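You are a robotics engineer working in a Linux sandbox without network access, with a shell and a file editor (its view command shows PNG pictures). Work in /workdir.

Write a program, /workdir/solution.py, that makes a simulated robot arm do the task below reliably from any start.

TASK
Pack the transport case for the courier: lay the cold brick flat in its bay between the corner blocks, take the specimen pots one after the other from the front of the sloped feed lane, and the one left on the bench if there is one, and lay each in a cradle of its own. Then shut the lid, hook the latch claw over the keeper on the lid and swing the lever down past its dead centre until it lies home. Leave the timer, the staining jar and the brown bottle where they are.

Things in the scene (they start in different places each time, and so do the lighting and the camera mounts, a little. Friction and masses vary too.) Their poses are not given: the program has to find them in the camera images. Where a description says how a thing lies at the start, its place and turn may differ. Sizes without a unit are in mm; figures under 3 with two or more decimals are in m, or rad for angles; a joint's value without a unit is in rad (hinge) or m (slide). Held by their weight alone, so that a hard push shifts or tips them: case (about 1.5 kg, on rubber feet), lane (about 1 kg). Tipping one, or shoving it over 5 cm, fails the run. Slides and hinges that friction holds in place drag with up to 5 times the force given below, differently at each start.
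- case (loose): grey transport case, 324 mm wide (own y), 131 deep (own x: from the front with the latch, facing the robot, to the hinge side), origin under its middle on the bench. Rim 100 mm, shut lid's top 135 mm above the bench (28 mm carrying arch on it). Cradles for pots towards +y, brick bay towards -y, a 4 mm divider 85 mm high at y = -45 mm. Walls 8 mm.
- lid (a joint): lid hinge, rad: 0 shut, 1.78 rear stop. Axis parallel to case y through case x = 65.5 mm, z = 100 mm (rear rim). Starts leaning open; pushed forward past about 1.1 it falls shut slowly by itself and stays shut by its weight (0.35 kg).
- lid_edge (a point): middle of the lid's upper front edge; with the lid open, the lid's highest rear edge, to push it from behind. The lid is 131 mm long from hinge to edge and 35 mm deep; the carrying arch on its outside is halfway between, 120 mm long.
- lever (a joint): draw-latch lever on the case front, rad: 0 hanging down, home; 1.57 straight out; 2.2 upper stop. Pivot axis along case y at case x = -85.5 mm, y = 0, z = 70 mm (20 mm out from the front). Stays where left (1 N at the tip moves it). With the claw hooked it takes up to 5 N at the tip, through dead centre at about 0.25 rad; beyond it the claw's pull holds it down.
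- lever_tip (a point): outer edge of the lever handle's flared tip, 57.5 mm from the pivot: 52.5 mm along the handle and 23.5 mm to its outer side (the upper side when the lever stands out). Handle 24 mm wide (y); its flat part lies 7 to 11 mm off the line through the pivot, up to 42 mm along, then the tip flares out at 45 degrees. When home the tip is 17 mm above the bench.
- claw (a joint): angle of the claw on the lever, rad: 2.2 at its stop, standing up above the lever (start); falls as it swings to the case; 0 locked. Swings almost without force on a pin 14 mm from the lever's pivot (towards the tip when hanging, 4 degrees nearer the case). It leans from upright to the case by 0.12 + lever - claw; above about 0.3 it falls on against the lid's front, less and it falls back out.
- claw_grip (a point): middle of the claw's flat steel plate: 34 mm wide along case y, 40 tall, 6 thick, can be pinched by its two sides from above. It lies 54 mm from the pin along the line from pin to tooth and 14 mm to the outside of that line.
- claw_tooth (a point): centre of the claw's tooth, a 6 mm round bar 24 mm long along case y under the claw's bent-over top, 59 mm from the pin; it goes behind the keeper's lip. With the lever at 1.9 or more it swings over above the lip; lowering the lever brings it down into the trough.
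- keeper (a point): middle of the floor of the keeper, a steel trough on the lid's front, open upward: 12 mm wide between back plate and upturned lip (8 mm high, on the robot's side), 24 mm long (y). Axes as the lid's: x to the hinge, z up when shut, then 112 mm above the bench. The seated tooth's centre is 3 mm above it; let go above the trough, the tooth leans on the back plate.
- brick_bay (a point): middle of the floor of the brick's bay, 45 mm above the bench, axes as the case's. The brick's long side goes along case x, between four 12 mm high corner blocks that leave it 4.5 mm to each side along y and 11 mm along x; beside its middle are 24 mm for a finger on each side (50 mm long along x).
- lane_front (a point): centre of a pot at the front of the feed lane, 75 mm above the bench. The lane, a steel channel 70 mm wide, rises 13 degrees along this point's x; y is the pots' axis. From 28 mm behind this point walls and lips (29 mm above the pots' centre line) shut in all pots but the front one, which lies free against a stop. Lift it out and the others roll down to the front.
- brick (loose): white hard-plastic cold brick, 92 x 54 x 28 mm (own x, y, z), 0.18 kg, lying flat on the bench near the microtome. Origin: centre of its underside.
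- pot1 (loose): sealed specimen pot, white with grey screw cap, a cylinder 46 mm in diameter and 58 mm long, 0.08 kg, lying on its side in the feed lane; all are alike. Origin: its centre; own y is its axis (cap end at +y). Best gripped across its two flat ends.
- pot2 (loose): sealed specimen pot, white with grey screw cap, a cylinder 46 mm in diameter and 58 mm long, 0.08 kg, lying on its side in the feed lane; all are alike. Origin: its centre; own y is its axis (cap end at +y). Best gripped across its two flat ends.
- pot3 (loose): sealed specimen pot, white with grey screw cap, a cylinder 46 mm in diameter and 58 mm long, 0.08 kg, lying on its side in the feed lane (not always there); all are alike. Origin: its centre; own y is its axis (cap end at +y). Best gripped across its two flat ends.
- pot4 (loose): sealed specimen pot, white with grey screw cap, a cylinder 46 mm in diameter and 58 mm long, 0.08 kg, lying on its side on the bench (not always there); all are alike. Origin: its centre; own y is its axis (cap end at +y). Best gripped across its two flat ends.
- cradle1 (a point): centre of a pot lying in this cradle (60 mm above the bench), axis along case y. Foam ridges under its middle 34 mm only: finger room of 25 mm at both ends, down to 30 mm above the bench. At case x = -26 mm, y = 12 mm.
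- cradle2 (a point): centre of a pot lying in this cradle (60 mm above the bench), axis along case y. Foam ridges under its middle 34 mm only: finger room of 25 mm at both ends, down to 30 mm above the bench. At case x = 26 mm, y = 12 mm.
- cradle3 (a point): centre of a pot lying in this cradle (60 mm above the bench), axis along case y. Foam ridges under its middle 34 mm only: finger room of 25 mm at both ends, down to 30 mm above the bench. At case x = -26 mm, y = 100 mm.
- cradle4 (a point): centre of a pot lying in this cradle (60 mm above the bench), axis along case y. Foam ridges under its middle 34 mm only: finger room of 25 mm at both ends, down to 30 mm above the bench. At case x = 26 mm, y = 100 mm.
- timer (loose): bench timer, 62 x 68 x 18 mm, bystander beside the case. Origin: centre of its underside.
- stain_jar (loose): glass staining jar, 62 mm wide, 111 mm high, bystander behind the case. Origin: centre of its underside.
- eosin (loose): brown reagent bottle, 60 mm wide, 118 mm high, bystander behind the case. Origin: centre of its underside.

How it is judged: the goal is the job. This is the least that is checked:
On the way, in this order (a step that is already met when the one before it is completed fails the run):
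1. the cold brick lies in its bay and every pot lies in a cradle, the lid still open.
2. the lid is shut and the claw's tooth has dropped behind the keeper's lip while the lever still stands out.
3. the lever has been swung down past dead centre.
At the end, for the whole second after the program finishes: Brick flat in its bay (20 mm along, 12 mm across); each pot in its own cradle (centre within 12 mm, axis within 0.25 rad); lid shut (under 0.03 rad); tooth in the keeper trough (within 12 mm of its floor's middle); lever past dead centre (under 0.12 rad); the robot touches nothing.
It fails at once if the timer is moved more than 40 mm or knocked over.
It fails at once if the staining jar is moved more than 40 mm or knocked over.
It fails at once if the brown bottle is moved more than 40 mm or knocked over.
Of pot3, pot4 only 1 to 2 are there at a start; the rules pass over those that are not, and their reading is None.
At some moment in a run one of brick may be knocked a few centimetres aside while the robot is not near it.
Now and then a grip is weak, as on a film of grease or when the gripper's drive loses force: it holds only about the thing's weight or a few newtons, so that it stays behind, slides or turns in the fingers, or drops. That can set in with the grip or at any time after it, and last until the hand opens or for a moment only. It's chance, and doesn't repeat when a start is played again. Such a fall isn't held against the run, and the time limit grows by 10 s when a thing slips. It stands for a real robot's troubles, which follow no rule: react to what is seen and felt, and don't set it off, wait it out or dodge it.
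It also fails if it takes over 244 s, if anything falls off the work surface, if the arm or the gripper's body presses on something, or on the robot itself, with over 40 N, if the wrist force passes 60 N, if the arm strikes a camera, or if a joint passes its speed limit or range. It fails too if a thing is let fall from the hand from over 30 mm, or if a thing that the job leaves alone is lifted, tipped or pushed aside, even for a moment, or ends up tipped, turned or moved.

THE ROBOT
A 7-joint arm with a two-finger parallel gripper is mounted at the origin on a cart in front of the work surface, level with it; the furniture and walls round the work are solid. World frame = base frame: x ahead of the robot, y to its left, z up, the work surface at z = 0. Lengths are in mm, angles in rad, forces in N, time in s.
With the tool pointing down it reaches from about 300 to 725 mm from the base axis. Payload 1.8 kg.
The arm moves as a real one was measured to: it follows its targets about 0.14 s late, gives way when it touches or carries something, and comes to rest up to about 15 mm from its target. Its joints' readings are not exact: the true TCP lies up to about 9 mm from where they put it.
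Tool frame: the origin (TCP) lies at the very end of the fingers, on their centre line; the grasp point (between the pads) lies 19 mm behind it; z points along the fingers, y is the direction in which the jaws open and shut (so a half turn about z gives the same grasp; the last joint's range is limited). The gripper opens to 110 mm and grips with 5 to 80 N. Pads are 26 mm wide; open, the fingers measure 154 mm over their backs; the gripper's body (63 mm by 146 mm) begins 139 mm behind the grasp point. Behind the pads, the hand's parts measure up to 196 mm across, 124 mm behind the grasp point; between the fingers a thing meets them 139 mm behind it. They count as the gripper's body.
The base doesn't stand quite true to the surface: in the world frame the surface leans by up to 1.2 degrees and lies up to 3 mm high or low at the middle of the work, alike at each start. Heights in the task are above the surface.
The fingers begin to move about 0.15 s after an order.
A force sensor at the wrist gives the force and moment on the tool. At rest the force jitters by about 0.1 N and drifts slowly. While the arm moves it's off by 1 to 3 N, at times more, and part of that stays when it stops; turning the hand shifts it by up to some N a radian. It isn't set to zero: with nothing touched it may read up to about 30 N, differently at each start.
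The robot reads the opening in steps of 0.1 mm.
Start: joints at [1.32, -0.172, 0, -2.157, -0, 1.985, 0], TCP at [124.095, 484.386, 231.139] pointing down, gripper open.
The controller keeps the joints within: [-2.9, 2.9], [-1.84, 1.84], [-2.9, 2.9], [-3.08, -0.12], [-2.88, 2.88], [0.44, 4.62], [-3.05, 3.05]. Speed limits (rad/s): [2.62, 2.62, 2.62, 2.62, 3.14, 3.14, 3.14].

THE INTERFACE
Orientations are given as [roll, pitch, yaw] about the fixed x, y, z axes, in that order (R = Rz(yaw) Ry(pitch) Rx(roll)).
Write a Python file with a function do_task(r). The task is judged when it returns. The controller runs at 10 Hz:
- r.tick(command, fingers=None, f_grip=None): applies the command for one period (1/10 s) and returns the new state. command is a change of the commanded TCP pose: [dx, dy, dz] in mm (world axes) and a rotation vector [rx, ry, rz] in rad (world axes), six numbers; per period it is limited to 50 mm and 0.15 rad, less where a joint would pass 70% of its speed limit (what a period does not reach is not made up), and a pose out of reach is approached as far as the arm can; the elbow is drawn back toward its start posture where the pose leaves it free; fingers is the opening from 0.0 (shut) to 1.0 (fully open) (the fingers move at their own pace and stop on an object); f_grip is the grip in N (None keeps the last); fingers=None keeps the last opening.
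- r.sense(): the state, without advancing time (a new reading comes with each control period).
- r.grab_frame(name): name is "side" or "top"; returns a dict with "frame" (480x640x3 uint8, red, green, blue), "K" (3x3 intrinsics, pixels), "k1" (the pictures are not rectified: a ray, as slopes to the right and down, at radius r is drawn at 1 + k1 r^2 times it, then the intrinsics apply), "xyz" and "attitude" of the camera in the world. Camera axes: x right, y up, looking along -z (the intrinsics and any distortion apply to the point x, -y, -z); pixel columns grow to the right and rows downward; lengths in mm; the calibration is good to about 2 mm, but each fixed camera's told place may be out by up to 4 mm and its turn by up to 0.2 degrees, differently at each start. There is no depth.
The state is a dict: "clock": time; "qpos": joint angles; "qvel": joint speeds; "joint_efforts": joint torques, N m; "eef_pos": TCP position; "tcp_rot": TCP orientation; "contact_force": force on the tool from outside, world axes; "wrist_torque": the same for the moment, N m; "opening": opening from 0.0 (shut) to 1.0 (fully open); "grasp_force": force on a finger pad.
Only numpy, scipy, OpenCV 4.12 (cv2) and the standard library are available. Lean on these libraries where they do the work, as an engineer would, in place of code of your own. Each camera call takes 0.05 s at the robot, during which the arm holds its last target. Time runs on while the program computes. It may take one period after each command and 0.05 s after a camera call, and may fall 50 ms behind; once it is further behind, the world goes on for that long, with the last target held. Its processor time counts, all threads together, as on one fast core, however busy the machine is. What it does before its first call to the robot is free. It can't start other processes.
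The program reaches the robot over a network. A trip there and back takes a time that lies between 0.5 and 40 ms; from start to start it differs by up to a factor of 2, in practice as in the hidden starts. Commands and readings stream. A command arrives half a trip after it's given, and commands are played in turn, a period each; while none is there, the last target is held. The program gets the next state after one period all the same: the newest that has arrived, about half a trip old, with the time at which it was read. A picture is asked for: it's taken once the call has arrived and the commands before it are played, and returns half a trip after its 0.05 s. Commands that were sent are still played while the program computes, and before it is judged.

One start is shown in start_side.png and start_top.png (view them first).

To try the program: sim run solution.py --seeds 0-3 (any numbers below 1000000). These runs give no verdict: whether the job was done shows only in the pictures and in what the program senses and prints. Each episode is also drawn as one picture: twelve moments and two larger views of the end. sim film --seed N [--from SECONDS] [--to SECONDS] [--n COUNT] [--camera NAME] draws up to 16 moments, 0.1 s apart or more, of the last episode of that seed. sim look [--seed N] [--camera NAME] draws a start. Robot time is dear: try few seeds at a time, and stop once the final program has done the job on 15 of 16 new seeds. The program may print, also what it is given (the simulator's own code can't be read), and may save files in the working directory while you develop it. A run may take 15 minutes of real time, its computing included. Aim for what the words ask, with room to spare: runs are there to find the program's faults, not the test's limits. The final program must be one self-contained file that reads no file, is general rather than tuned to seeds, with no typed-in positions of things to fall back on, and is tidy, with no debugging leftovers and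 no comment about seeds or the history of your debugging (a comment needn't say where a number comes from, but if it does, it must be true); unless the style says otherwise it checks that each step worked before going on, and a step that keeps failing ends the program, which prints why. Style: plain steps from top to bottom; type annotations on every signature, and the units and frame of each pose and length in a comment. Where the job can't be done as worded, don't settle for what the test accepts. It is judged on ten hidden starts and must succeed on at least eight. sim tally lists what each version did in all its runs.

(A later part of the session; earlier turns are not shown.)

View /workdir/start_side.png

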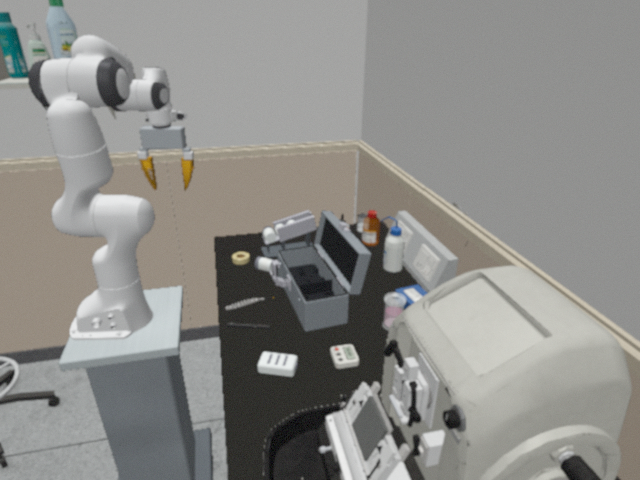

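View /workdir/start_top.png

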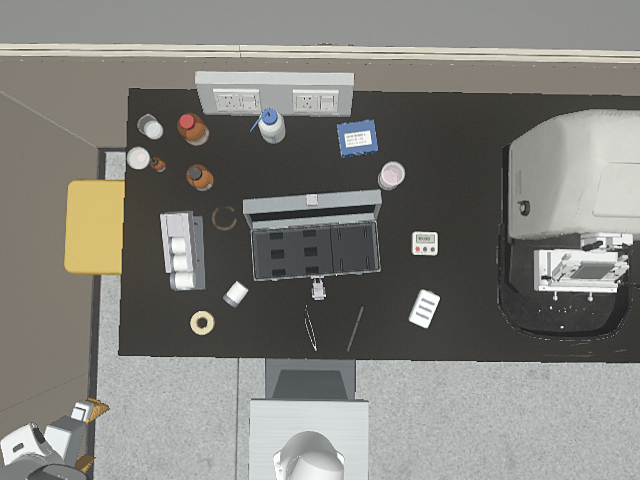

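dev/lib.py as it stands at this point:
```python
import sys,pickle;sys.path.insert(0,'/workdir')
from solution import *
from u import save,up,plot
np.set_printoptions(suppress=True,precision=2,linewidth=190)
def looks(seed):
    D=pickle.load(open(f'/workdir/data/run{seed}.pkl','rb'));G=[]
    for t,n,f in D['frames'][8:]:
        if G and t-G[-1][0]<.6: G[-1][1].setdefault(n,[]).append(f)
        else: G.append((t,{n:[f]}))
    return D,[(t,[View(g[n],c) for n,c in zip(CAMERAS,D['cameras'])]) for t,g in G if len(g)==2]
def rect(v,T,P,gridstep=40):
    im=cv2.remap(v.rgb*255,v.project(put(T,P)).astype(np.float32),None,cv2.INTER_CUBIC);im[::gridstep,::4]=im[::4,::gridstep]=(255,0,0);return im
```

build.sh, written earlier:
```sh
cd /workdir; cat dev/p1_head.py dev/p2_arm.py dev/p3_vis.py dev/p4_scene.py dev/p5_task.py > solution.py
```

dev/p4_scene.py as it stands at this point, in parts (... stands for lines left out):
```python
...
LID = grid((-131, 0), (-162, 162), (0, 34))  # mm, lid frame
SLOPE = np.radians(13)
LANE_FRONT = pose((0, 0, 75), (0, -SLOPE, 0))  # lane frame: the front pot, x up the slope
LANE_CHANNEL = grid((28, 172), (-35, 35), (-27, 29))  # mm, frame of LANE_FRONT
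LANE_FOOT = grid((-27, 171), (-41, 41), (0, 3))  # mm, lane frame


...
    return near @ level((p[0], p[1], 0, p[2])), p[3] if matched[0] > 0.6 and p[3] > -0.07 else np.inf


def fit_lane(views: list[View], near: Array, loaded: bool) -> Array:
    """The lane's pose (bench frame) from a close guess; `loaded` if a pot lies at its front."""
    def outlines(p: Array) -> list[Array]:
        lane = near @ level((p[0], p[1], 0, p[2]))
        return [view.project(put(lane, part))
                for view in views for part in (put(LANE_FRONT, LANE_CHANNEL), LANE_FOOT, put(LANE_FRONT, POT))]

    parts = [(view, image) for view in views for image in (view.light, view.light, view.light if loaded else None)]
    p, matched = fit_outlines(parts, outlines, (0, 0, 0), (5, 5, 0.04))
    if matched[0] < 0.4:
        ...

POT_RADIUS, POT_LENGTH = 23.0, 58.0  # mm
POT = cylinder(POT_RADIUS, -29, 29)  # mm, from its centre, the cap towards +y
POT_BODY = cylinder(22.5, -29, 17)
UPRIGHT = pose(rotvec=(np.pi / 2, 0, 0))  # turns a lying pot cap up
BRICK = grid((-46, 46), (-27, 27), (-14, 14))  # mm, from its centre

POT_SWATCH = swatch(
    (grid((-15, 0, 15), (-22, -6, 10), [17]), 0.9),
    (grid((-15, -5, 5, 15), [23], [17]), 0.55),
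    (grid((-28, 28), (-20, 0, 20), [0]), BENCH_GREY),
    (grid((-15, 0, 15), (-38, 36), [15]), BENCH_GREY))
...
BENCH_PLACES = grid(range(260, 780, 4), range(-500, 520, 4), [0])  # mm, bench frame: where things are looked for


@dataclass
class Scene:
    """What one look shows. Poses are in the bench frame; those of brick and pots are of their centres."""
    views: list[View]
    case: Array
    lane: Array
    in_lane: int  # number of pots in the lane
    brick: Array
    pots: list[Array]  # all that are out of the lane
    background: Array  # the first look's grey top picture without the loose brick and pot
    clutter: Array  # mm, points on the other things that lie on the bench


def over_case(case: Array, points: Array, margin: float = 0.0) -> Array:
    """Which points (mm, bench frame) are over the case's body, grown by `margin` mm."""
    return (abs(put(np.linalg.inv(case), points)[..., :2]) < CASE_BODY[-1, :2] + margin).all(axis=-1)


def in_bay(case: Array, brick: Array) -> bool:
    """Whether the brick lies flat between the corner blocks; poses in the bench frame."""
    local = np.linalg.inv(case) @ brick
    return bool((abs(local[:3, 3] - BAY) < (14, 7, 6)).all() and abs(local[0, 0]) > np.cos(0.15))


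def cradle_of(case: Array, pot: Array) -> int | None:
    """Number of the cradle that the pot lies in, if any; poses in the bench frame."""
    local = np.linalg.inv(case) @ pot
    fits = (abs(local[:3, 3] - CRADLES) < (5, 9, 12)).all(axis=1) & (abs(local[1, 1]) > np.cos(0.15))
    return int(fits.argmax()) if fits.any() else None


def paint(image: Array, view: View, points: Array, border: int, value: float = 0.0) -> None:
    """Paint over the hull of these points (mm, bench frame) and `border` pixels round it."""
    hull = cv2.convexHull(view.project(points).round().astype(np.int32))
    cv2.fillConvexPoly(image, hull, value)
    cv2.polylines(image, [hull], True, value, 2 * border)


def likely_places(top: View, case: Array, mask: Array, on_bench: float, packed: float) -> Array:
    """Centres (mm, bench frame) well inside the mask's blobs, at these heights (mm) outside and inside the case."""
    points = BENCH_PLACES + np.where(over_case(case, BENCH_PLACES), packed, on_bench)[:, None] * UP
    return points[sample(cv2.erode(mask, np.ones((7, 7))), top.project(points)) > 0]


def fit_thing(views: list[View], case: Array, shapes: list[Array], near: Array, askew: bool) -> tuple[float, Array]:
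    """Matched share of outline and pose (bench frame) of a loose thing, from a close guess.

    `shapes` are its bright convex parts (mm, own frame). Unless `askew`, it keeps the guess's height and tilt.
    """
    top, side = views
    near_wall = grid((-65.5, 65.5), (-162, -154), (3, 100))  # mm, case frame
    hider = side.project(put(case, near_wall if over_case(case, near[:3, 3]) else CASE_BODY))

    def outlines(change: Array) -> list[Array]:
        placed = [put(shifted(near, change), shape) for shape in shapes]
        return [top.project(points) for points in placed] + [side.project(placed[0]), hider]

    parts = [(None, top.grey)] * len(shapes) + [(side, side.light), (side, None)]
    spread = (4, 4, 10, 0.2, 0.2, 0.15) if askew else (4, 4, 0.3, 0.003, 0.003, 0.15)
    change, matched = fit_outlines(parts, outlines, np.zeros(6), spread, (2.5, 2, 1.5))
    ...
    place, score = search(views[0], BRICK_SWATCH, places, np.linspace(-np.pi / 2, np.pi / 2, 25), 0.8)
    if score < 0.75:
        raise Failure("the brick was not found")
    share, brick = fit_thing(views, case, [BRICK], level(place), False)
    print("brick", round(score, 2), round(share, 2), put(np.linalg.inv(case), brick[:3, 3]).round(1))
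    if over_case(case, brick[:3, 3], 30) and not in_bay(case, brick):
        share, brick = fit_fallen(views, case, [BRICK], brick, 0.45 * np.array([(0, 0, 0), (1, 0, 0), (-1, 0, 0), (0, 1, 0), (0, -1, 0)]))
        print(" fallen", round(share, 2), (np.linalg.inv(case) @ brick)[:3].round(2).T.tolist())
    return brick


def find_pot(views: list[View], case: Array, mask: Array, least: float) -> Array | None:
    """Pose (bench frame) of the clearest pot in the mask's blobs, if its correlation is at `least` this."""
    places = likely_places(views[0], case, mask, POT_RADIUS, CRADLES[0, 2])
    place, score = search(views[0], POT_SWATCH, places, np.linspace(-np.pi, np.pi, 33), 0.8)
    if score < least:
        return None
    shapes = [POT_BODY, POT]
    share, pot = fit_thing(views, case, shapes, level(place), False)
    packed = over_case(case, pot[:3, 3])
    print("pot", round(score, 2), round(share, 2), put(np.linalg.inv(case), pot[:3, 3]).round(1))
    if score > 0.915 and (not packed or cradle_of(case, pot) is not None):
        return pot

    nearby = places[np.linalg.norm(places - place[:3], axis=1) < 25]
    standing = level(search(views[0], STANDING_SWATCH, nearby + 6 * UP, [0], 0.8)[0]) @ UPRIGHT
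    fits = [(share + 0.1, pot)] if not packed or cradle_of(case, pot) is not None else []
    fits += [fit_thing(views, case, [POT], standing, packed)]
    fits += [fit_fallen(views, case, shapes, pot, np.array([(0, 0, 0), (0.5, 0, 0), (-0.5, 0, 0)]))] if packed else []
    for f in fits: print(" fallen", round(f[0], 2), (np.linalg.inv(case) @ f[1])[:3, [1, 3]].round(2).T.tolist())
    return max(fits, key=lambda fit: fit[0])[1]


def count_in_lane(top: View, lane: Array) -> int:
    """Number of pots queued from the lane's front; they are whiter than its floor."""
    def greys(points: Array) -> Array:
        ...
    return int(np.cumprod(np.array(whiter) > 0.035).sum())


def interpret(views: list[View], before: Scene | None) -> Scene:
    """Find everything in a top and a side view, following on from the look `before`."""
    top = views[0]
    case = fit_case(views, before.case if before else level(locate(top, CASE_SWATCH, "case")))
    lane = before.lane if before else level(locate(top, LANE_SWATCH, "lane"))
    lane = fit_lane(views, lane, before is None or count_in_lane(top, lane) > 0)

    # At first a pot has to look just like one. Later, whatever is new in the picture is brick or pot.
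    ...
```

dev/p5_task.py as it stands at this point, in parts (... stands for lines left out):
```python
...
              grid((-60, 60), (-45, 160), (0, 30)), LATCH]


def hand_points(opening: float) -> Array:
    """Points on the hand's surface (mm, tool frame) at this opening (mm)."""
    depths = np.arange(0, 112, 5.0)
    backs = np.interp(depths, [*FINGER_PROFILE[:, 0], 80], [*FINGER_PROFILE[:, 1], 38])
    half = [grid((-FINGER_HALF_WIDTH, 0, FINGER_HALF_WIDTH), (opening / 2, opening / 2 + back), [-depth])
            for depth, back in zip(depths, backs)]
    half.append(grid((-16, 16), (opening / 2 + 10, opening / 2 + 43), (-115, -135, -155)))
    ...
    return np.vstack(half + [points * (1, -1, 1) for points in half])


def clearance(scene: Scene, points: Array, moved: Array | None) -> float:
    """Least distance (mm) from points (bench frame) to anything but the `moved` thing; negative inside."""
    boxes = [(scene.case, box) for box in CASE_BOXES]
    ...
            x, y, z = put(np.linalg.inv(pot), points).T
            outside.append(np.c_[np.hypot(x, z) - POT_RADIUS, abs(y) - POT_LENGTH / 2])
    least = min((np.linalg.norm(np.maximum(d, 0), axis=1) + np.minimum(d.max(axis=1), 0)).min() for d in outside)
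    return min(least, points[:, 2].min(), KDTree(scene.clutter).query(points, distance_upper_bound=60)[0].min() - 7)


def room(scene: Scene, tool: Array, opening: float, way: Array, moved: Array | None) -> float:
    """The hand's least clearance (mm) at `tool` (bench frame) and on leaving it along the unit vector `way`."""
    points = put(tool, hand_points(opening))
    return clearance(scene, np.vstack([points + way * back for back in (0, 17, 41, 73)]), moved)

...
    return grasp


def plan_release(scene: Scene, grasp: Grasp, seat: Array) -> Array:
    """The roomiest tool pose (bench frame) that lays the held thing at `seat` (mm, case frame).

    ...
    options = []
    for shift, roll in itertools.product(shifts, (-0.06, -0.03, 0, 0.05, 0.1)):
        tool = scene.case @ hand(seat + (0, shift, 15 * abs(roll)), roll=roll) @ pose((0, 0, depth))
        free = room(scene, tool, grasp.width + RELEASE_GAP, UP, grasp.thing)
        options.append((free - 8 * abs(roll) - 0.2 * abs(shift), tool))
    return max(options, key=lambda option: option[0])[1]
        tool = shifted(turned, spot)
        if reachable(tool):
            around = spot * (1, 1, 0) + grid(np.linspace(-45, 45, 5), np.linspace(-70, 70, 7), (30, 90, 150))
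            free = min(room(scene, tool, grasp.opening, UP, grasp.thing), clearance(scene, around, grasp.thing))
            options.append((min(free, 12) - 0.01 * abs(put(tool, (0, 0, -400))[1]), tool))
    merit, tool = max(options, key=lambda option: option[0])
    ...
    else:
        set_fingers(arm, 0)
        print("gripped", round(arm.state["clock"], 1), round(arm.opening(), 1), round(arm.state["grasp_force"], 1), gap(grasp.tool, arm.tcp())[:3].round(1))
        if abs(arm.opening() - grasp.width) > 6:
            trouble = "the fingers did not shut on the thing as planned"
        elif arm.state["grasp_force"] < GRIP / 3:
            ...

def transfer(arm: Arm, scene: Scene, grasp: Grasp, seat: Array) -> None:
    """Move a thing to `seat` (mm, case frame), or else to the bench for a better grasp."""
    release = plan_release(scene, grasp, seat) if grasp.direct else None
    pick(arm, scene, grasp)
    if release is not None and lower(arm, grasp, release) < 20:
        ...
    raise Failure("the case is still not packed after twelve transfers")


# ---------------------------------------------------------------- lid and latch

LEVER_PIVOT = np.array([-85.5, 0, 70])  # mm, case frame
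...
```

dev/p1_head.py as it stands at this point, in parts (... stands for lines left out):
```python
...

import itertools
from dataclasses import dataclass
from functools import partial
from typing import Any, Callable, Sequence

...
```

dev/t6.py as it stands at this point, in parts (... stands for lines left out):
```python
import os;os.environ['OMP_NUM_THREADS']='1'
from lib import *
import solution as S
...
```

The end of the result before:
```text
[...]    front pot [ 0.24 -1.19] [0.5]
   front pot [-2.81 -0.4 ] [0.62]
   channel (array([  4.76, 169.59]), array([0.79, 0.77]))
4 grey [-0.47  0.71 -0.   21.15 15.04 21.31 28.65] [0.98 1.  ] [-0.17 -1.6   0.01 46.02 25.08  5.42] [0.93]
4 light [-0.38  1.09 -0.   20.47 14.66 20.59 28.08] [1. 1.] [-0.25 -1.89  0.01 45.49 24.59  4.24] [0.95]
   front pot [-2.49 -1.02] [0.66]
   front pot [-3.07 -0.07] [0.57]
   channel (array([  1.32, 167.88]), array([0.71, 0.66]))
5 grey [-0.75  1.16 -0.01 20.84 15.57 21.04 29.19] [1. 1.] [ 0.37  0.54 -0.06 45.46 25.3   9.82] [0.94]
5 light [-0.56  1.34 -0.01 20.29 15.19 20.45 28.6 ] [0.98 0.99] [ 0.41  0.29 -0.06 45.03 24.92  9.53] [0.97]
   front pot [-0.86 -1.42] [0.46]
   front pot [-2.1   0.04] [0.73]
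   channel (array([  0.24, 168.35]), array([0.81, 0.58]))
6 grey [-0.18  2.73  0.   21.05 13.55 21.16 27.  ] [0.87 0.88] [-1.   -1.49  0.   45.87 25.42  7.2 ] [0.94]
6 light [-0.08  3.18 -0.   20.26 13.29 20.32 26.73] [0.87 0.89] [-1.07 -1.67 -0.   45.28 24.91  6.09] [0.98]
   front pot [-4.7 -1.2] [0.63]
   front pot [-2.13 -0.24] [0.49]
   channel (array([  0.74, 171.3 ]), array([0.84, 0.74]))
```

```bash
cd /workdir/dev; cat > t8.py <<'E'
from lib import *
import io,contextlib
R=[]
for s in range(1,7):
    D,L=looks(s);V=L[0][1];top,side=V
    with contextlib.redirect_stdout(io.StringIO()): sc=interpret(V,None)
    T=sc.lane@LANE_FRONT
    p,m=fit_outlines([(None,v.grey) for v in V],lambda x:[v.project(put(T@pose((x[0],x[1],x[2])),cylinder(r,-28,14))) for v,r in zip(V,x[3:])],(-2,0,0,21,22),(3,3,1,1,1),(2,1.5,1.5));print('front pot',p,m)
    for t,W in L[1:3]:
        if count_in_lane(W[0],sc.lane)>0: print('   ',fit_outlines([(None,v.grey) for v in W],lambda x:[v.project(put(T@pose((x[0],x[1],x[2])),cylinder(r,-28,14))) for v,r in zip(W,x[3:])],(-2,0,0,21,22),(3,3,1,1,1),(2,1.5,1.5)))
    def ol(x):
        return [v.project(put(sc.lane@pose((p[0],0,0)),P)) for v in V for P in(put(LANE_FRONT,grid(x[:2],(-35,35),x[2:4])),grid(x[4:6],(-41,41),(0,3)),put(LANE_FRONT,POT))]
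    d,m=fit_outlines([(v,i) for v in V for i in(v.light,v.light,None)],ol,(30,173,-27,29,-25,173),(4,5,2,2,4,4),(2,1.5,1.5));print('      dims',d,m);R.append(d)
print(np.mean(R,0),np.std(R,0))
E
python3 t8.py | grep -v '^lane'
```

```text
front pot [-2.76  1.37 -0.57 21.65 22.79] [0.78 0.64]
    (array([-2.7 ,  1.27, -0.5 , 21.67, 22.75]), array([0.8, 0.6]))
    (array([-2.74,  1.31, -0.61, 21.67, 22.78]), array([0.8 , 0.62]))
      dims [ 31.76 170.48 -28.58  27.67 -24.79 174.5 ] [0.9  0.96 0.74 0.62]
front pot [-3.61  1.12  0.2  21.81 23.32] [0.68 0.61]
    (array([-3.61,  1.11,  0.19, 21.82, 23.44]), array([0.66, 0.64]))
    (array([-4.19,  1.37,  0.01, 21.53, 23.04]), array([0.63, 0.48]))
      dims [ 32.6  173.89 -26.97  29.05 -23.15 176.41] [0.88 0.97 0.64 0.88]
front pot [-4.06  2.47 -0.46 20.6  23.11] [0.62 0.57]
    (array([-4.02,  2.47, -0.45, 20.65, 23.03]), array([0.62, 0.55]))
    (array([-4.68,  2.39, -0.48, 20.78, 23.06]), array([0.67, 0.62]))
      dims [ 31.43 169.84 -29.3   27.23 -24.21 175.93] [0.9  0.96 0.71 0.55]
front pot [-2.72  1.55 -0.1  21.98 22.48] [0.71 0.51]
    (array([-2.73,  1.48, -0.15, 22.  , 22.52]), array([0.7 , 0.51]))
    (array([-3.18,  1.59, -0.06, 21.72, 23.1 ]), array([0.64, 0.59]))
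      dims [ 32.08 171.81 -27.54  28.38 -24.3  174.37] [0.87 0.95 0.68 0.88]
front pot [-3.21  1.74  0.14 21.07 22.92] [0.79 0.62]
    (array([-3.14,  1.72,  0.2 , 21.08, 22.81]), array([0.79, 0.62]))
    (array([-3.54,  1.72,  0.18, 21.37, 22.64]), array([0.72, 0.64]))
      dims [ 31.46 171.77 -26.96  29.   -23.87 174.49] [0.89 0.96 0.58 0.87]
front pot [-1.21  1.96 -0.39 19.72 22.11] [0.52 0.57]
    (array([-1.11,  1.95, -0.42, 19.75, 22.21]), array([0.5 , 0.57]))
      dims [ 28.02 173.09 -27.94  28.33 -25.73 172.03] [0.93 0.92 0.81 0.89]
[ 31.22 171.81 -27.88  28.28 -24.34 174.62] [1.49 1.39 0.85 0.66 0.8  1.4 ]
```

```bash
cd /workdir; python3 - <<'E'
import re
s=open('dev/p4_scene.py').read()
def rep(a,b,n=1):
    global s
    assert s.count(a)>=1,a
    s=s.replace(a,b)
rep("grid((28, 172), (-35, 35), (-27, 29))","grid((29, 171), (-35, 35), (-27.5, 28.5))")
rep("grid((-27, 171), (-41, 41), (0, 3))","grid((-25.5, 173.5), (-41, 41), (0, 3))")
rep('''def fit_lane(views: list[View], near: Array, loaded: bool) -> Array:
    """The lane's pose (bench frame) from a close guess; `loaded` if a pot lies at its front."""''','''def fit_lane(views: list[View], near: Array) -> Array:
    """The lane's pose (bench frame), from a close guess."""''')
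rep("view.light if loaded else None","None")
rep('''    lane = before.lane if before else level(locate(top, LANE_SWATCH, "lane"))
    lane = fit_lane(views, lane, before is None or count_in_lane(top, lane) > 0)''','''    lane = fit_lane(views, before.lane if before else level(locate(top, LANE_SWATCH, "lane")))''')
rep("POT_BODY = cylinder(22.5, -29, 17)\n","")
rep("BRICK = grid((-46, 46), (-27, 27), (-14, 14))  # mm, from its centre\n",'''BRICK = grid((-46, 46), (-27, 27), (-14, 14))  # mm, from its centre
# Their bright parts (mm, own frames), a little smaller than the things because rounded edges are shaded.
POT_LOOKS = [cylinder(21.3, -28.5, 14.5), cylinder(21.3, -28.5, 28.5)]  # without and with the cap
BRICK_LOOKS = [grid((-45.7, 45.7), (-25.5, 25.5), (-8, 14))]
''')
rep("case, [BRICK], ","case, BRICK_LOOKS, ")
a=s.index("def find_pot(");b=s.index("def count_in_lane(")
s=s[:a]+'''def find_pot(views: list[View], case: Array, mask: Array, least: float) -> Array | None:
    """Pose (bench frame) of the clearest pot in the mask's blobs, if its correlation is at `least` this."""
    places = likely_places(views[0], case, mask, POT_RADIUS, CRADLES[0, 2])
    place, score = search(views[0], POT_SWATCH, places, np.linspace(-np.pi, np.pi, 33), 0.8)
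    if score < least:
        return None
    share, pot = fit_thing(views, case, POT_LOOKS, level(place), False)
    print("pot", round(score, 2), round(share, 2), put(np.linalg.inv(case), pot[:3, 3]).round(1))
    inside = bool(over_case(case, pot[:3, 3]))
    if inside and cradle_of(case, pot) is None:
        share, pot = fit_fallen(views, case, POT_LOOKS, pot, np.array([(0, 0, 0), (0.5, 0, 0), (-0.5, 0, 0)]))
        print(" fallen", round(share, 2), (np.linalg.inv(case) @ pot)[:3, [1, 3]].round(2).T.tolist())
    if score < 0.88:  # it may stand on end
        nearby = places[np.linalg.norm(places - place[:3], axis=1) < 25]
        place, _ = search(views[0], STANDING_SWATCH, nearby + 6 * UP, [0], 0.8)
        standing_share, standing = fit_thing(views, case, [POT], level(place) @ UPRIGHT, inside)
        print(" standing", round(standing_share, 2))
        if standing_share > max(share, 0.65):
            return standing
    return pot


'''+s[b:]
rep('''    points = BENCH_PLACES + np.where(over_case(case, BENCH_PLACES), packed, on_bench)[:, None] * UP
''','''    points = np.vstack([BENCH_PLACES[over_case(case, BENCH_PLACES)] + packed * UP,
                        BENCH_PLACES[~over_case(case, BENCH_PLACES, 12)] + on_bench * UP])
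''')
rep("(5, 9, 12)","(7, 9, 12)")
a=s.index("def interpret(")
s=s[:a]+'''def hide_fixtures(mask: Array, top: View, case: Array, lane: Array) -> None:
    """Clear the bright parts of case and lane, and the lane's pots, from a mask of the top view."""
    for points in (put(case @ lid_pose(LID_OPEN), LID), put(case, LATCH),
                   put(lane @ LANE_FRONT, LANE_CHANNEL), put(lane @ LANE_FRONT, POT)):
        paint(mask, top, points, 1)


def find_clutter(top: View, case: Array, lane: Array, background: Array) -> Array:
    """Points (mm, bench frame) filling the things that are left alone: low ones, and tall ones behind the case."""
    colour = top.rgb.max(axis=2) * (background == top.grey)
    mask = (colour > cv2.medianBlur((255 * background).astype(np.uint8), 99) / 255 + 0.14).astype(np.uint8)
    hide_fixtures(mask, top, case, lane)
    paint(mask, top, put(case, CASE_BODY), 3)
    paint(mask, top, put(lane, LANE_FOOT), 2)
    mask = cv2.morphologyEx(mask, cv2.MORPH_OPEN, np.ones((4, 4)))
    behind = BENCH_PLACES[put(np.linalg.inv(case), BENCH_PLACES)[:, 0] > 60]
    points = np.vstack([BENCH_PLACES + 15 * UP] + [behind + height * UP for height in range(30, 120, 14)])
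    return points[sample(mask, top.project(points)) > 0]


def interpret(views: list[View], before: Scene | None) -> Scene:
    """Find everything in a top and a side view, following on from the look `before`."""
    top = views[0]
    case = fit_case(views, before.case if before else level(locate(top, CASE_SWATCH, "case")))
    lane = fit_lane(views, before.lane if before else level(locate(top, LANE_SWATCH, "lane")))

    # At first a pot has to look just like one. Later, whatever is new in the picture is brick or pot.
    mask = (top.grey > (before.background + 0.15 if before else 0.5)).astype(np.uint8)
    hide_fixtures(mask, top, case, lane)
    brick = find_brick(views, case, mask)
    paint(mask, top, put(brick, BRICK), 2)
    pots = []
    while len(pots) < len(CRADLES) and (pot := find_pot(views, case, mask, 0.6 if before else 0.895)) is not None:
        pots.append(pot)
        paint(mask, top, put(pot, POT), 1)

    if before:
        background, clutter = before.background, before.clutter
    else:
        background = top.grey.copy()
        floor = np.median(sample(top.grey, top.project(put(case, grid((-25, 25), ACROSS_CASE, [45])))))
        paint(background, top, put(case, CASE_BODY), 1, float(floor))
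        for points in [put(brick, BRICK)] + [put(pot, POT) for pot in pots]:
            paint(background, top, points, 3, BENCH_GREY)
        clutter = KDTree(find_clutter(top, case, lane, background))
    return Scene(views, case, lane, count_in_lane(top, lane), brick, pots, background, clutter)


'''
rep("    clutter: Array  # mm, points on the other things that lie on the bench","    clutter: KDTree  # mm, points in the things that are left alone")
open('dev/p4_scene.py','w').write(s)

s=open('dev/p5_task.py').read()
rep("KDTree(scene.clutter).query(points, distance_upper_bound=60)[0].min() - 7","scene.clutter.query(points, distance_upper_bound=25)[0].min() - 8")
rep('''def hand_points(opening: float) -> Array:
    """Points on the hand's surface (mm, tool frame) at this opening (mm)."""''','''@cache
def hand_points(width: float, opening: float) -> Array:
    """Points (mm, tool frame) in the space that the hand sweeps between these two openings (mm)."""''')
rep("(opening / 2, opening / 2 + back), [-depth])","np.linspace(width / 2, opening / 2 + back, 4), [-depth])")
rep('''def room(scene: Scene, tool: Array, opening: float, way: Array, moved: Array | None) -> float:
    """The hand's least clearance (mm) at `tool` (bench frame) and on leaving it along the unit vector `way`."""
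    points = put(tool, hand_points(opening))''','''def room(scene: Scene, tool: Array, openings: tuple[float, float], way: Array, moved: Array) -> float:
    """The hand's least clearance (mm) at `tool` (bench frame) and on leaving it along the unit vector `way`."""
    points = put(tool, hand_points(*openings))''')
rep("moved: Array | None","moved: Array")
rep("room(scene, tool, grasp.width + RELEASE_GAP, UP","room(scene, tool, (grasp.width, grasp.width + RELEASE_GAP), UP")
rep("room(scene, tool, grasp.opening, UP","room(scene, tool, (grasp.width, grasp.width + 18), UP")
a=s.index("@dataclass\nclass Grasp");b=s.index("def plan_release(")
s=s[:a]+'''@dataclass
class Grasp:
    """A way to take a thing. Poses are in the bench frame."""
    thing: Array
    shape: Array  # mm, the thing's own frame
    tool: Array
    width: float  # mm between the pads when shut on the thing
    opening: float  # mm between the pads on the way in
    direct: bool  # whether the thing can go into its place as it is then held
    free: float = np.inf  # mm, the hand's least clearance


def grasp_pose(frame: Array, depth: float, yaw: float = 0.0, pitch: float = 0.0, roll: float = 0.0) -> Array:
    """Tool pose coming down on `frame` (bench frame), turned (rad), the tips `depth` mm past its origin."""
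    tool = frame @ hand((0, 0, 0), yaw, pitch, roll) @ pose((0, 0, depth))
    return tool if tool[1, 1] <= 0 else tool @ pose(rotvec=(0, 0, np.pi))


def lane_grasp(scene: Scene) -> Grasp:
    """The front pot, taken by its ends square to the slope so that it clears the lane's lips."""
    pot = scene.lane @ LANE_FRONT
    return Grasp(pot, POT, grasp_pose(pot, POT_DEPTH), POT_LENGTH, POT_LENGTH + 22, True)


def ways_to_take(thing: Array, shape: Array) -> list[tuple[Array, float, bool, float]]:
    """Tool pose (bench frame), width (mm), whether direct, and awkwardness (worth so many mm of clearance)."""
    if shape is BRICK:
        return [(grasp_pose(thing, BRICK_DEPTH), 54, True, 0), (grasp_pose(thing, BRICK_DEPTH, np.pi / 2), 92, False, 9)]
    x, y, z = thing[:3, 1]
    if abs(z) > 0.8:  # a pot on end
        return [(grasp_pose(pose(thing[:3, 3]), depth, yaw, pitch), 2 * POT_RADIUS, False, 3 * abs(pitch) - depth / 8)
                for yaw in np.arange(6) * np.pi / 6 for pitch in (0, -0.3, 0.3) for depth in (0, -12)]
    flat = level((*thing[:3, 3], np.arctan2(-x, y)))
    by_ends = [(grasp_pose(flat @ pose(rotvec=(np.arcsin(z), 0, 0)), POT_DEPTH, 0, pitch), POT_LENGTH, True, 4 * abs(pitch))
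               for pitch in (0, -0.25, 0.25, -0.5, 0.5)]
    across = [(grasp_pose(flat, depth, np.pi / 2, pitch, roll), 2 * POT_RADIUS, False, 9 + 3 * (abs(pitch) + abs(roll)) - depth / 4)
              for pitch in (0, -0.3, 0.3) for roll in (0, -0.4, 0.4) for depth in (8, 0)]
    return by_ends + across


def plan_grasp(scene: Scene, thing: Array, failed: list[Array]) -> Grasp:
    """The best grasp of the brick or a loose pot, shunning the `failed` tool poses; all in the bench frame."""
    shape = BRICK if thing is scene.brick else POT
    options = []
    for (tool, width, direct, awkward), spare in itertools.product(ways_to_take(thing, shape), (18, 12, 7)):
        if reachable(tool) and reachable(tool @ pose((0, 0, -70))):
            free = room(scene, tool, (width, width + spare), -tool[:3, 2], thing)
            tried = sum((abs(gap(tool, other)) < (6, 6, 6, 0.15, 0.15, 0.15)).all() for other in failed)
            merit = min(free, spare / 2) + 2 * min(free - 2, 0) - awkward - 4 * tried
            options.append((merit, Grasp(thing, shape, tool, width, width + spare, direct, free)))
    if not options:
        raise Failure(f"the thing at {thing[:3, 3].round()} mm is out of reach")
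    merit, grasp = max(options, key=lambda option: option[0])
    print("grasp", round(merit, 1), round(grasp.free, 1), grasp.width, grasp.opening, grasp.tool[:3, 2].round(2))
    return grasp


'''+s[b:]
rep("if abs(arm.opening() - grasp.width) > 6:","if not -7 < arm.opening() - grasp.width < 1:  # the pads are soft")
rep("    release = plan_release(scene, grasp, seat) if","    if grasp.free < -4:\n        raise Failure(f\"there is no room to grasp the thing at {grasp.thing[:3, 3].round()} mm\")\n    release = plan_release(scene, grasp, seat) if")
a=s.index("def pack(");b=s.index("# ---------------------------------------------------------------- lid and latch")
s=s[:a]+'''def drag(arm: Arm, scene: Scene, grasp: Grasp, seat: Array) -> None:
    """Press the shut fingertips on a thing that lies beside `seat` (mm, case frame) and slide it there."""
    centre = put(np.linalg.inv(scene.case), grasp.thing[:3, 3])
    start = scene.case @ hand(centre + (grasp.shape[:, 2].max() + 12) * UP)
    way = scene.case[:3, :3] @ ((seat - centre) * (1, 1, 0))
    arm.travel(at_height(start, CARRY_HEIGHT), opening=0)
    arm.move(start, 120, within=1.5, limit=6)
    arm.wait(0.3)
    arm.tare, sag, done = arm.state["contact_force"], arm.sag, 0.0
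    for _ in range(70):
        pressure = arm.force()[2]
        if pressure > 5:
            done += 1.5 / np.linalg.norm(way)
        if done > 1.3 or np.linalg.norm(arm.force()[:2]) > 12 or arm.tcp()[2, 3] < seat[2]:
            break
        height = arm.tcp()[2, 3] + np.clip(0.6 * (pressure - 7), -3.5, 3.5)
        arm.step(at_height(shifted(start, way * min(done, 1)), height))
        print("  drag", round(done, 2), put(np.linalg.inv(scene.case), arm.tcp()[:3, 3]).round(1), arm.force().round(1))
    arm.relax(sag)


def seat_beside(scene: Scene, thing: Array, seats: list[Array]) -> Array | None:
    """The one of these seats (mm, case frame) that the thing (bench frame) lies next to and in line with, if any."""
    local = np.linalg.inv(scene.case) @ thing
    near = [seat for seat in seats if (abs(local[:3, 3] - seat) < (14, 40, 22)).all()]
    return near[0] if near and abs(local[1, 1]) > 0.85 else None


def pack(arm: Arm, cameras: list[Array]) -> Array:
    """Pack brick, lane pots and loose pots, looking afresh after each move; returns the case's pose (bench frame)."""
    scene = interpret(photograph(arm, cameras), None)
    total = scene.in_lane + len(scene.pots)
    failed, drags = [], 0
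    for _ in range(12):
        filled = [cradle_of(scene.case, pot) for pot in scene.pots]
        strays = [pot for pot, cradle in zip(scene.pots, filled) if cradle is None]
        in_the_way = [pot for pot in strays if over_case(scene.case, pot[:3, 3])]
        seats = [seat for number, seat in enumerate(CRADLES) if number not in filled]
        if in_the_way:
            grasp = plan_grasp(scene, max(in_the_way, key=lambda pot: pot[2, 3]), failed)
        elif not in_bay(scene.case, scene.brick):
            grasp, seats = plan_grasp(scene, scene.brick, failed), [BAY]
        elif scene.in_lane and seats:
            grasp = lane_grasp(scene)
        elif strays:
            grasp = plan_grasp(scene, strays[0], failed)
        elif len(scene.pots) < total:
            raise Failure(f"only {len(scene.pots)} of the {total} pots can be found")
        else:
            return scene.case

        beside = seat_beside(scene, grasp.thing, seats)
        try:
            if beside is not None and drags < 2:
                drags += 1
                drag(arm, scene, grasp, beside)
            else:
                drags = 0
                transfer(arm, scene, grasp, seats[0])
        except Setback as setback:
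            failed.append(grasp.tool)
            print(f"At {arm.state['clock']:.0f} s {setback}; looking again.")
        arm.travel(at_height(arm.aim(), max(CARRY_HEIGHT, arm.aim()[2, 3])), 170)
        scene = interpret(photograph(arm, cameras), scene)
    raise Failure("the case is still not packed after twelve moves")


'''+s[b:]
open('dev/p5_task.py','w').write(s)
s=open('dev/p1_head.py').read()
rep("import partial","import cache, partial")
open('dev/p1_head.py','w').write(s)
E
bash dev/build.sh; cd dev; cat > t9.py <<'E'
import os;os.environ['OMP_NUM_THREADS']='1'
from lib import *
from t6 import views
import io,contextlib,time,solution as S
from multiprocessing import Pool
def one(s):
    V=views(s);b=io.StringIO();t=time.time()
    with contextlib.redirect_stdout(b):
        sc=interpret(V,None);t1=time.time()
        mask=(V[0].grey>.5).astype(np.uint8);hide_fixtures(mask,V[0],sc.case,sc.lane);paint(mask,V[0],put(sc.brick,BRICK),2)
        for p in sc.pots: paint(mask,V[0],put(p,POT),1)
        print('next',round(search(V[0],POT_SWATCH,likely_places(V[0],sc.case,mask,23,60),np.linspace(-np.pi,np.pi,33),.8)[1],2))
        plan_grasp(sc,sc.brick,[])
        for p in sc.pots:
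            g=plan_grasp(sc,p,[])
            if not g.direct: plan_set_down(sc,g)
    im=V[0].rgb*255
    P=sc.clutter.data
    for q in V[0].project(P[P[:,2]<20]).round().astype(int): im[q[1],q[0]]=(255,0,0)
    return '%d %.1f %.1f '%(s,t1-t,time.time()-t1)+b.getvalue().replace('\n',' | '),im[120:360,110:510]
if __name__=='__main__':
    with Pool(4) as p: r=p.map(one,list(range(50)))
    for o,_ in r: print(o)
    r=[r[i] for i in(0,6,10,17,20,21,24,26,34,41,42,46)]
    save('z',np.vstack([np.hstack([x[1] for x in r[i:i+4]]) for i in range(0,12,4)]))
E
python3 t9.py
```

View /workdir/pics/z.png

```text
0 1.2 0.5 brick 0.97 0.65 [-110.4 -332.2   13.4] | pot 0.96 0.8 [-146.8   75.9   22.9] | lane [0.12 0.12 0.12] 0.83 | next 0.78 | grasp 9.0 10.4 54 72 [ 0. -0. -1.] | grasp 2.0 13.2 46.0 64.0 [ 0.  0. -1.] | set down 12.0 [[-0.0, -0.0, -1.0], [360.0, 0.0, 15.0]] | 
1 1.1 0.4 brick 0.97 0.41 [-232.9 -301.8   14. ] | pot 0.96 0.63 [-149.7  144.6   22.9] | lane [0.15 0.15 0.15] 0.76 | next 0.79 | grasp 9.0 11.0 54 72 [-0. -0. -1.] | grasp 9.0 12.2 58.0 76.0 [-0.  0. -1.] | 
2 1.1 0.3 brick 0.98 0.8 [-139.8 -252.5   13.8] | pot 0.95 0.74 [-143.9  231.4   23.1] | lane [0.1  0.11 0.01] 0.78 | next 0.78 | grasp 9.0 10.8 54 72 [-0.  0. -1.] | grasp 9.0 14.1 58.0 76.0 [-0.  0. -1.] | 
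3 1.1 0.3 brick 0.98 0.86 [-130.3 -324.8   13.7] | pot 0.95 0.76 [-132.1  207.3   22.9] | lane [0.15 0.15 0.15] 0.81 | next 0.78 | grasp 9.0 10.6 54 72 [-0.  0. -1.] | grasp 4.0 7.2 58.0 70.0 [-0.44  0.18 -0.88] | 
4 1.2 0.4 brick 0.98 0.51 [ -90.4 -299.1   14. ] | pot 0.96 0.7 [-198.3  148.7   22.9] | lane [ 0.19  0.19 -0.01] 0.75 | next 0.81 | grasp 9.0 11.0 54 72 [ 0. -0. -1.] | grasp 9.0 13.9 58.0 76.0 [-0. -0. -1.] | 
5 1.1 0.4 brick 0.98 0.87 [-160.  -269.7   13.7] | pot 0.96 0.84 [-138.4  116.5   23.1] | lane [0.19 0.19 0.19] 0.74 | next 0.79 | grasp 9.0 10.7 54 72 [-0.  0. -1.] | grasp 8.0 11.1 58.0 76.0 [ 0.14 -0.21 -0.97] | 
6 1.1 0.3 brick 0.98 0.76 [-117.8 -218.6   14.5] | pot 0.95 0.54 [-176.5  231.6   23. ] | lane [0.09 0.09 0.09] 0.79 | next 0.77 | grasp 9.0 11.5 54 72 [-0. -0. -1.] | grasp 9.0 14.0 58.0 76.0 [-0.  0. -1.] | 
7 1.1 0.1 brick 0.98 0.83 [-105.3 -300.5   14. ] | lane [0.22 0.22 0.22] 0.73 | next 0.8 | grasp 9.0 11.0 54 72 [-0.  0. -1.] | 
8 1.1 0.4 brick 0.98 0.87 [-206.8 -385.5   13.7] | pot 0.94 0.82 [-196.3   98.6   23. ] | lane [ 0.08  0.08 -0.  ] 0.81 | next 0.77 | grasp 9.0 10.7 54 72 [-0.  0. -1.] | grasp 9.0 14.0 58.0 76.0 [ 0.  0. -1.] | 
9 1.2 0.4 brick 0.98 0.79 [-159.  -174.2   13.8] | pot 0.95 0.72 [-140.1  245.4   22.9] | lane [0.18 0.18 0.18] 0.77 | next 0.77 | grasp 9.0 10.8 54 72 [-0.  0. -1.] | grasp 9.0 13.9 58.0 76.0 [ 0. -0. -1.] | 
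10 1.0 0.3 brick 0.98 0.93 [-103.5 -343.4   13.8] | pot 0.95 0.69 [-164.1  140.5   23.2] | lane [0.11 0.11 0.12] 0.78 | next 0.76 | grasp 9.0 10.7 54 72 [-0.  0. -1.] | grasp 9.0 14.2 58.0 76.0 [-0.  0. -1.] | 
11 1.0 0.1 brick 0.97 0.8 [ -99.  -366.2   14. ] | lane [0.12 0.13 0.13] 0.8 | next 0.78 | grasp 9.0 10.9 54 72 [-0.  0. -1.] | 
12 1.1 0.1 brick 0.98 0.73 [ -99.5 -359.7   13.5] | lane [0.13 0.13 0.13] 0.79 | next 0.78 | grasp 9.0 10.5 54 72 [-0. -0. -1.] | 
13 1.2 0.4 brick 0.98 0.8 [-167.1 -354.2   13.9] | pot 0.95 0.55 [-169.6  109.2   23. ] | lane [0.07 0.07 0.08] 0.79 | next 0.8 | grasp 9.0 10.9 54 72 [-0.  0. -1.] | grasp 9.0 14.0 58.0 76.0 [-0.  0. -1.] | 
14 1.1 0.4 brick 0.98 0.61 [-194.3 -151.4   14. ] | pot 0.96 0.78 [-115.3  282.3   22.9] | lane [0.16 0.16 0.16] 0.83 | next 0.78 | grasp 9.0 11.0 54 72 [ 0. -0. -1.] | grasp 9.0 13.9 58.0 76.0 [ 0.  0. -1.] | 
15 1.1 0.5 brick 0.98 0.69 [-105.  -338.4   13.4] | pot 0.96 0.89 [-160.5  184.7   22.9] | lane [0.14 0.14 0.14] 0.78 | next 0.79 | grasp 9.0 10.4 54 72 [ 0. -0. -1.] | grasp 9.0 13.9 58.0 76.0 [ 0. -0. -1.] | 
16 1.1 0.4 brick 0.98 0.79 [-142.4 -335.4   13.9] | pot 0.96 0.64 [-200.8  119.    23. ] | lane [0.15 0.15 0.01] 0.8 | next 0.79 | grasp 9.0 10.9 54 72 [ 0.  0. -1.] | grasp 9.0 14.0 58.0 76.0 [ 0.  0. -1.] | 
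17 1.1 0.4 brick 0.97 0.58 [-142.9 -288.7   14. ] | pot 0.95 0.62 [-132.6  186.8   22.9] | lane [0.14 0.14 0.14] 0.74 | next 0.8 | grasp 9.0 11.0 54 72 [ 0. -0. -1.] | grasp 6.8 6.8 58.0 76.0 [ 0.  0. -1.] | 
18 1.1 0.4 brick 0.98 0.73 [-169.7 -362.2   13.6] | pot 0.95 0.77 [-173.2   54.2   23.1] | lane [0.08 0.08 0.08] 0.83 | next 0.76 | grasp 9.0 10.6 54 72 [-0.  0. -1.] | grasp 9.0 14.1 58.0 76.0 [ 0.  0. -1.] | 
19 1.2 0.4 brick 0.98 0.57 [-171.4 -290.4   14. ] | pot 0.96 0.85 [-191.2  179.1   22.9] | lane [0.14 0.14 0.14] 0.77 | next 0.79 | grasp 9.0 10.9 54 72 [-0. -0. -1.] | grasp 9.0 13.8 58.0 76.0 [-0.  0. -1.] | 
20 1.0 0.4 brick 0.97 0.78 [-171.7 -238.3   13.5] | pot 0.96 0.9 [-156.   214.9   22.9] | lane [0.12 0.12 0.12] 0.85 | next 0.74 | grasp 9.0 10.5 54 72 [-0. -0. -1.] | grasp 9.0 13.9 58.0 76.0 [-0. -0. -1.] | 
21 1.2 0.4 brick 0.98 0.49 [-173.4 -397.8   14. ] | pot 0.95 0.63 [-143.8   47.5   23. ] | lane [0.2 0.2 0. ] 0.72 | next 0.79 | grasp 9.0 11.0 54 72 [-0. -0. -1.] | grasp 6.8 8.8 58.0 76.0 [ 0.05 -0.48 -0.88] | 
22 1.0 0.4 brick 0.98 0.82 [-176.2 -219.4   14.5] | pot 0.96 0.67 [-140.8  229.5   23.1] | lane [0.16 0.16 0.16] 0.79 | next 0.77 | grasp 9.0 11.5 54 72 [-0. -0. -1.] | grasp 9.0 14.0 58.0 76.0 [ 0.  0. -1.] | 
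23 1.0 0.3 brick 0.98 0.69 [-165.3 -216.9   13.7] | pot 0.94 0.72 [-224.8  183.5   22.9] | lane [0.12 0.12 0.12] 0.77 | next 0.76 | grasp 9.0 10.7 54 72 [ 0.  0. -1.] | grasp 9.0 13.9 58.0 76.0 [-0.  0. -1.] | 
24 1.1 0.4 brick 0.98 0.49 [-135.8 -276.8   14. ] | pot 0.95 0.61 [-161.9  145.4   23. ] | lane [ 0.13  0.14 -0.  ] 0.76 | next 0.79 | grasp 9.0 11.0 54 72 [-0. -0. -1.] | grasp 9.0 14.0 58.0 76.0 [ 0.  0. -1.] | 
25 1.0 0.4 brick 0.97 0.66 [-151.4 -275.8   14.6] | pot 0.94 0.54 [-184.4  188.5   23. ] | lane [0.13 0.13 0.14] 0.75 | next 0.77 | grasp 9.0 11.6 54 72 [ 0. -0. -1.] | grasp 9.0 14.0 58.0 76.0 [-0.  0. -1.] | 
26 1.1 0.4 brick 0.98 0.46 [-220.  -225.2   14. ] | pot 0.96 0.61 [-135.4  214.8   22.9] | lane [0.19 0.19 0.2 ] 0.73 | next 0.77 | grasp 9.0 11.0 54 72 [-0. -0. -1.] | grasp 9.0 10.6 58.0 76.0 [-0.  0. -1.] | 
27 1.2 0.4 brick 0.97 0.77 [-143.3 -360.    13.7] | pot 0.95 0.98 [-151.3  206.4   22.9] | lane [0.14 0.15 0.15] 0.82 | next 0.79 | grasp 9.0 10.7 54 72 [-0.  0. -1.] | grasp 9.0 13.9 58.0 76.0 [ 0.  0. -1.] | 
28 1.1 0.3 brick 0.97 0.51 [-171.8 -330.2   14. ] | pot 0.95 0.58 [-207.5   82.5   22.9] | lane [0.13 0.13 0.01] 0.8 | next 0.8 | grasp 9.0 11.0 54 72 [-0. -0. -1.] | grasp 9.0 13.9 58.0 76.0 [-0.  0. -1.] | 
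29 1.2 0.4 brick 0.98 0.89 [-142.1 -208.6   13.6] | pot 0.95 0.74 [-203.3  195.5   23.1] | lane [0.07 0.06 0.07] 0.84 | next 0.78 | grasp 9.0 10.6 54 72 [ 0.  0. -1.] | grasp 9.0 14.1 58.0 76.0 [-0. -0. -1.] | 
30 1.1 0.4 brick 0.98 0.78 [-170.  -273.5   14.2] | pot 0.96 0.73 [-167.6  187.1   23.1] | lane [0.14 0.15 0.01] 0.82 | next 0.75 | grasp 9.0 11.2 54 72 [ 0.  0. -1.] | grasp 9.0 14.1 58.0 76.0 [-0.  0. -1.] | 
31 1.2 0.4 brick 0.98 0.46 [-189.6 -216.7   14. ] | pot 0.95 0.67 [-128.3  163.5   23. ] | lane [0.16 0.16 0.16] 0.81 | next 0.75 | grasp 9.0 11.0 54 72 [-0. -0. -1.] | grasp 9.0 13.9 58.0 76.0 [-0.  0. -1.] | 
32 1.2 0.3 brick 0.98 0.44 [-164.9 -399.7   13.8] | pot 0.96 0.9 [-126.8   94.4   22.9] | lane [0.21 0.22 0.22] 0.71 | next 0.8 | grasp 9.0 10.8 54 72 [-0. -0. -1.] | grasp 8.0 10.9 58.0 76.0 [ 0.24 -0.06 -0.97] | 
33 1.1 0.4 brick 0.98 0.86 [-128.2 -302.8   13.5] | pot 0.96 0.85 [-125.   188.6   23. ] | lane [0.17 0.17 0.17] 0.76 | next 0.79 | grasp 9.0 10.5 54 72 [-0.  0. -1.] | grasp 9.0 14.0 58.0 76.0 [-0. -0. -1.] | 
34 1.1 0.1 brick 0.97 0.83 [-167.1 -411.2   14.1] | lane [0.15 0.15 0.15] 0.73 | next 0.81 | grasp 9.0 11.1 54 72 [-0.  0. -1.] | 
35 1.1 0.4 brick 0.97 0.58 [-234.3 -300.6   13.4] | pot 0.94 0.84 [-142.7   82.8   22.9] | lane [0.15 0.15 0.15] 0.73 | next 0.79 | grasp 9.0 10.4 54 72 [-0. -0. -1.] | grasp 9.0 13.8 58.0 76.0 [-0. -0. -1.] | 
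36 1.2 0.4 brick 0.98 0.77 [-214.6 -326.7   14.6] | pot 0.96 0.76 [-153.7  130.    23.1] | lane [0.19 0.19 0.19] 0.77 | next 0.78 | grasp 9.0 11.6 54 72 [-0. -0. -1.] | grasp 9.0 14.1 58.0 76.0 [ 0.  0. -1.] | 
37 1.1 0.5 brick 0.98 0.78 [-166.8 -327.5   13.9] | pot 0.96 0.84 [-166.5  159.6   22.8] | lane [0.23 0.23 0.23] 0.72 | next 0.79 | grasp 9.0 10.9 54 72 [-0.  0. -1.] | grasp 9.0 13.8 58.0 76.0 [-0.  0. -1.] | 
38 1.0 0.1 brick 0.97 0.77 [-196.3 -151.4   13.5] | lane [0.17 0.16 0.16] 0.77 | next 0.76 | grasp 9.0 10.5 54 72 [ 0. -0. -1.] | 
39 1.1 0.4 brick 0.98 0.8 [-133.4 -365.6   13.4] | pot 0.96 0.93 [-156.5  123.9   22.9] | lane [0.11 0.12 0.11] 0.78 | next 0.75 | grasp 9.0 10.4 54 72 [-0.  0. -1.] | grasp 9.0 13.8 58.0 76.0 [ 0.  0. -1.] | 
40 1.0 0.1 brick 0.98 0.58 [-148.4 -277.4   14.3] | lane [0.2 0.2 0.2] 0.75 | next 0.77 | grasp 9.0 11.3 54 72 [ 0. -0. -1.] | 
41 1.2 0.3 brick 0.97 0.79 [-237.2 -339.4   13.5] | pot 0.95 0.88 [-213.1  139.7   23. ] | lane [0.1 0.1 0.1] 0.83 | next 0.78 | grasp 9.0 10.5 54 72 [ 0. -0. -1.] | grasp 9.0 13.9 58.0 76.0 [-0. -0. -1.] | 
42 1.0 0.4 brick 0.98 0.6 [-223.3 -325.2   14.4] | pot 0.95 0.7 [-144.4  170.2   23.1] | lane [0.17 0.18 0.18] 0.72 | next 0.75 | grasp 9.0 11.4 54 72 [ 0. -0. -1.] | grasp 9.0 10.5 58.0 76.0 [-0.  0. -1.] | 
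43 1.3 0.4 brick 0.98 0.53 [-151.7 -172.7   13.7] | pot 0.95 0.73 [-76.9 343.5  23. ] | lane [0.19 0.19 0.19] 0.71 | next 0.76 | grasp 9.0 10.6 54 72 [ 0. -0. -1.] | grasp 9.0 14.0 58.0 76.0 [-0.  0. -1.] | 
44 1.2 0.4 brick 0.98 0.55 [-140.2 -263.3   13.9] | pot 0.96 0.75 [-156.6  193.    22.9] | lane [0.16 0.16 0.  ] 0.8 | next 0.79 | grasp 9.0 10.9 54 72 [ 0. -0. -1.] | grasp 9.0 13.9 58.0 76.0 [-0.  0. -1.] | 
45 1.2 0.4 brick 0.98 0.76 [-190.6 -302.8   14. ] | pot 0.95 0.5 [-197.8  204.    23. ] | lane [0.19 0.19 0.19] 0.72 | next 0.78 | grasp 9.0 10.9 54 72 [ 0.  0. -1.] | grasp 9.0 14.0 58.0 76.0 [ 0.  0. -1.] | 
46 1.3 0.5 brick 0.98 0.84 [-185.1 -270.6   14.3] | pot 0.96 0.68 [-164.3  225.1   23.1] | lane [0.17 0.17 0.18] 0.75 | next 0.76 | grasp 9.0 11.3 54 72 [-0.  0. -1.] | grasp 9.0 14.1 58.0 76.0 [-0. -0. -1.] | 
47 1.1 0.4 brick 0.98 0.5 [-105.9 -398.4   14. ] | pot 0.95 0.75 [-187.7   26.4   22.8] | lane [0.15 0.14 0.14] 0.8 | next 0.78 | grasp 9.0 11.0 54 72 [-0. -0. -1.] | grasp 9.0 13.8 58.0 76.0 [ 0.  0. -1.] | 
48 1.0 0.1 brick 0.98 0.88 [-152.2 -211.8   14.3] | lane [0.15 0.15 0.15] 0.79 | next 0.74 | grasp 9.0 11.2 54 72 [-0.  0. -1.] | 
49 1.0 0.4 brick 0.97 0.73 [-159.7 -225.7   13.4] | pot 0.95 0.96 [-155.4  241.4   23.2] | lane [0.16 0.17 0.17] 0.77 | next 0.78 | grasp 9.0 10.4 54 72 [-0. -0. -1.] | grasp 9.0 14.1 58.0 76.0 [-0. -0. -1.] |
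```

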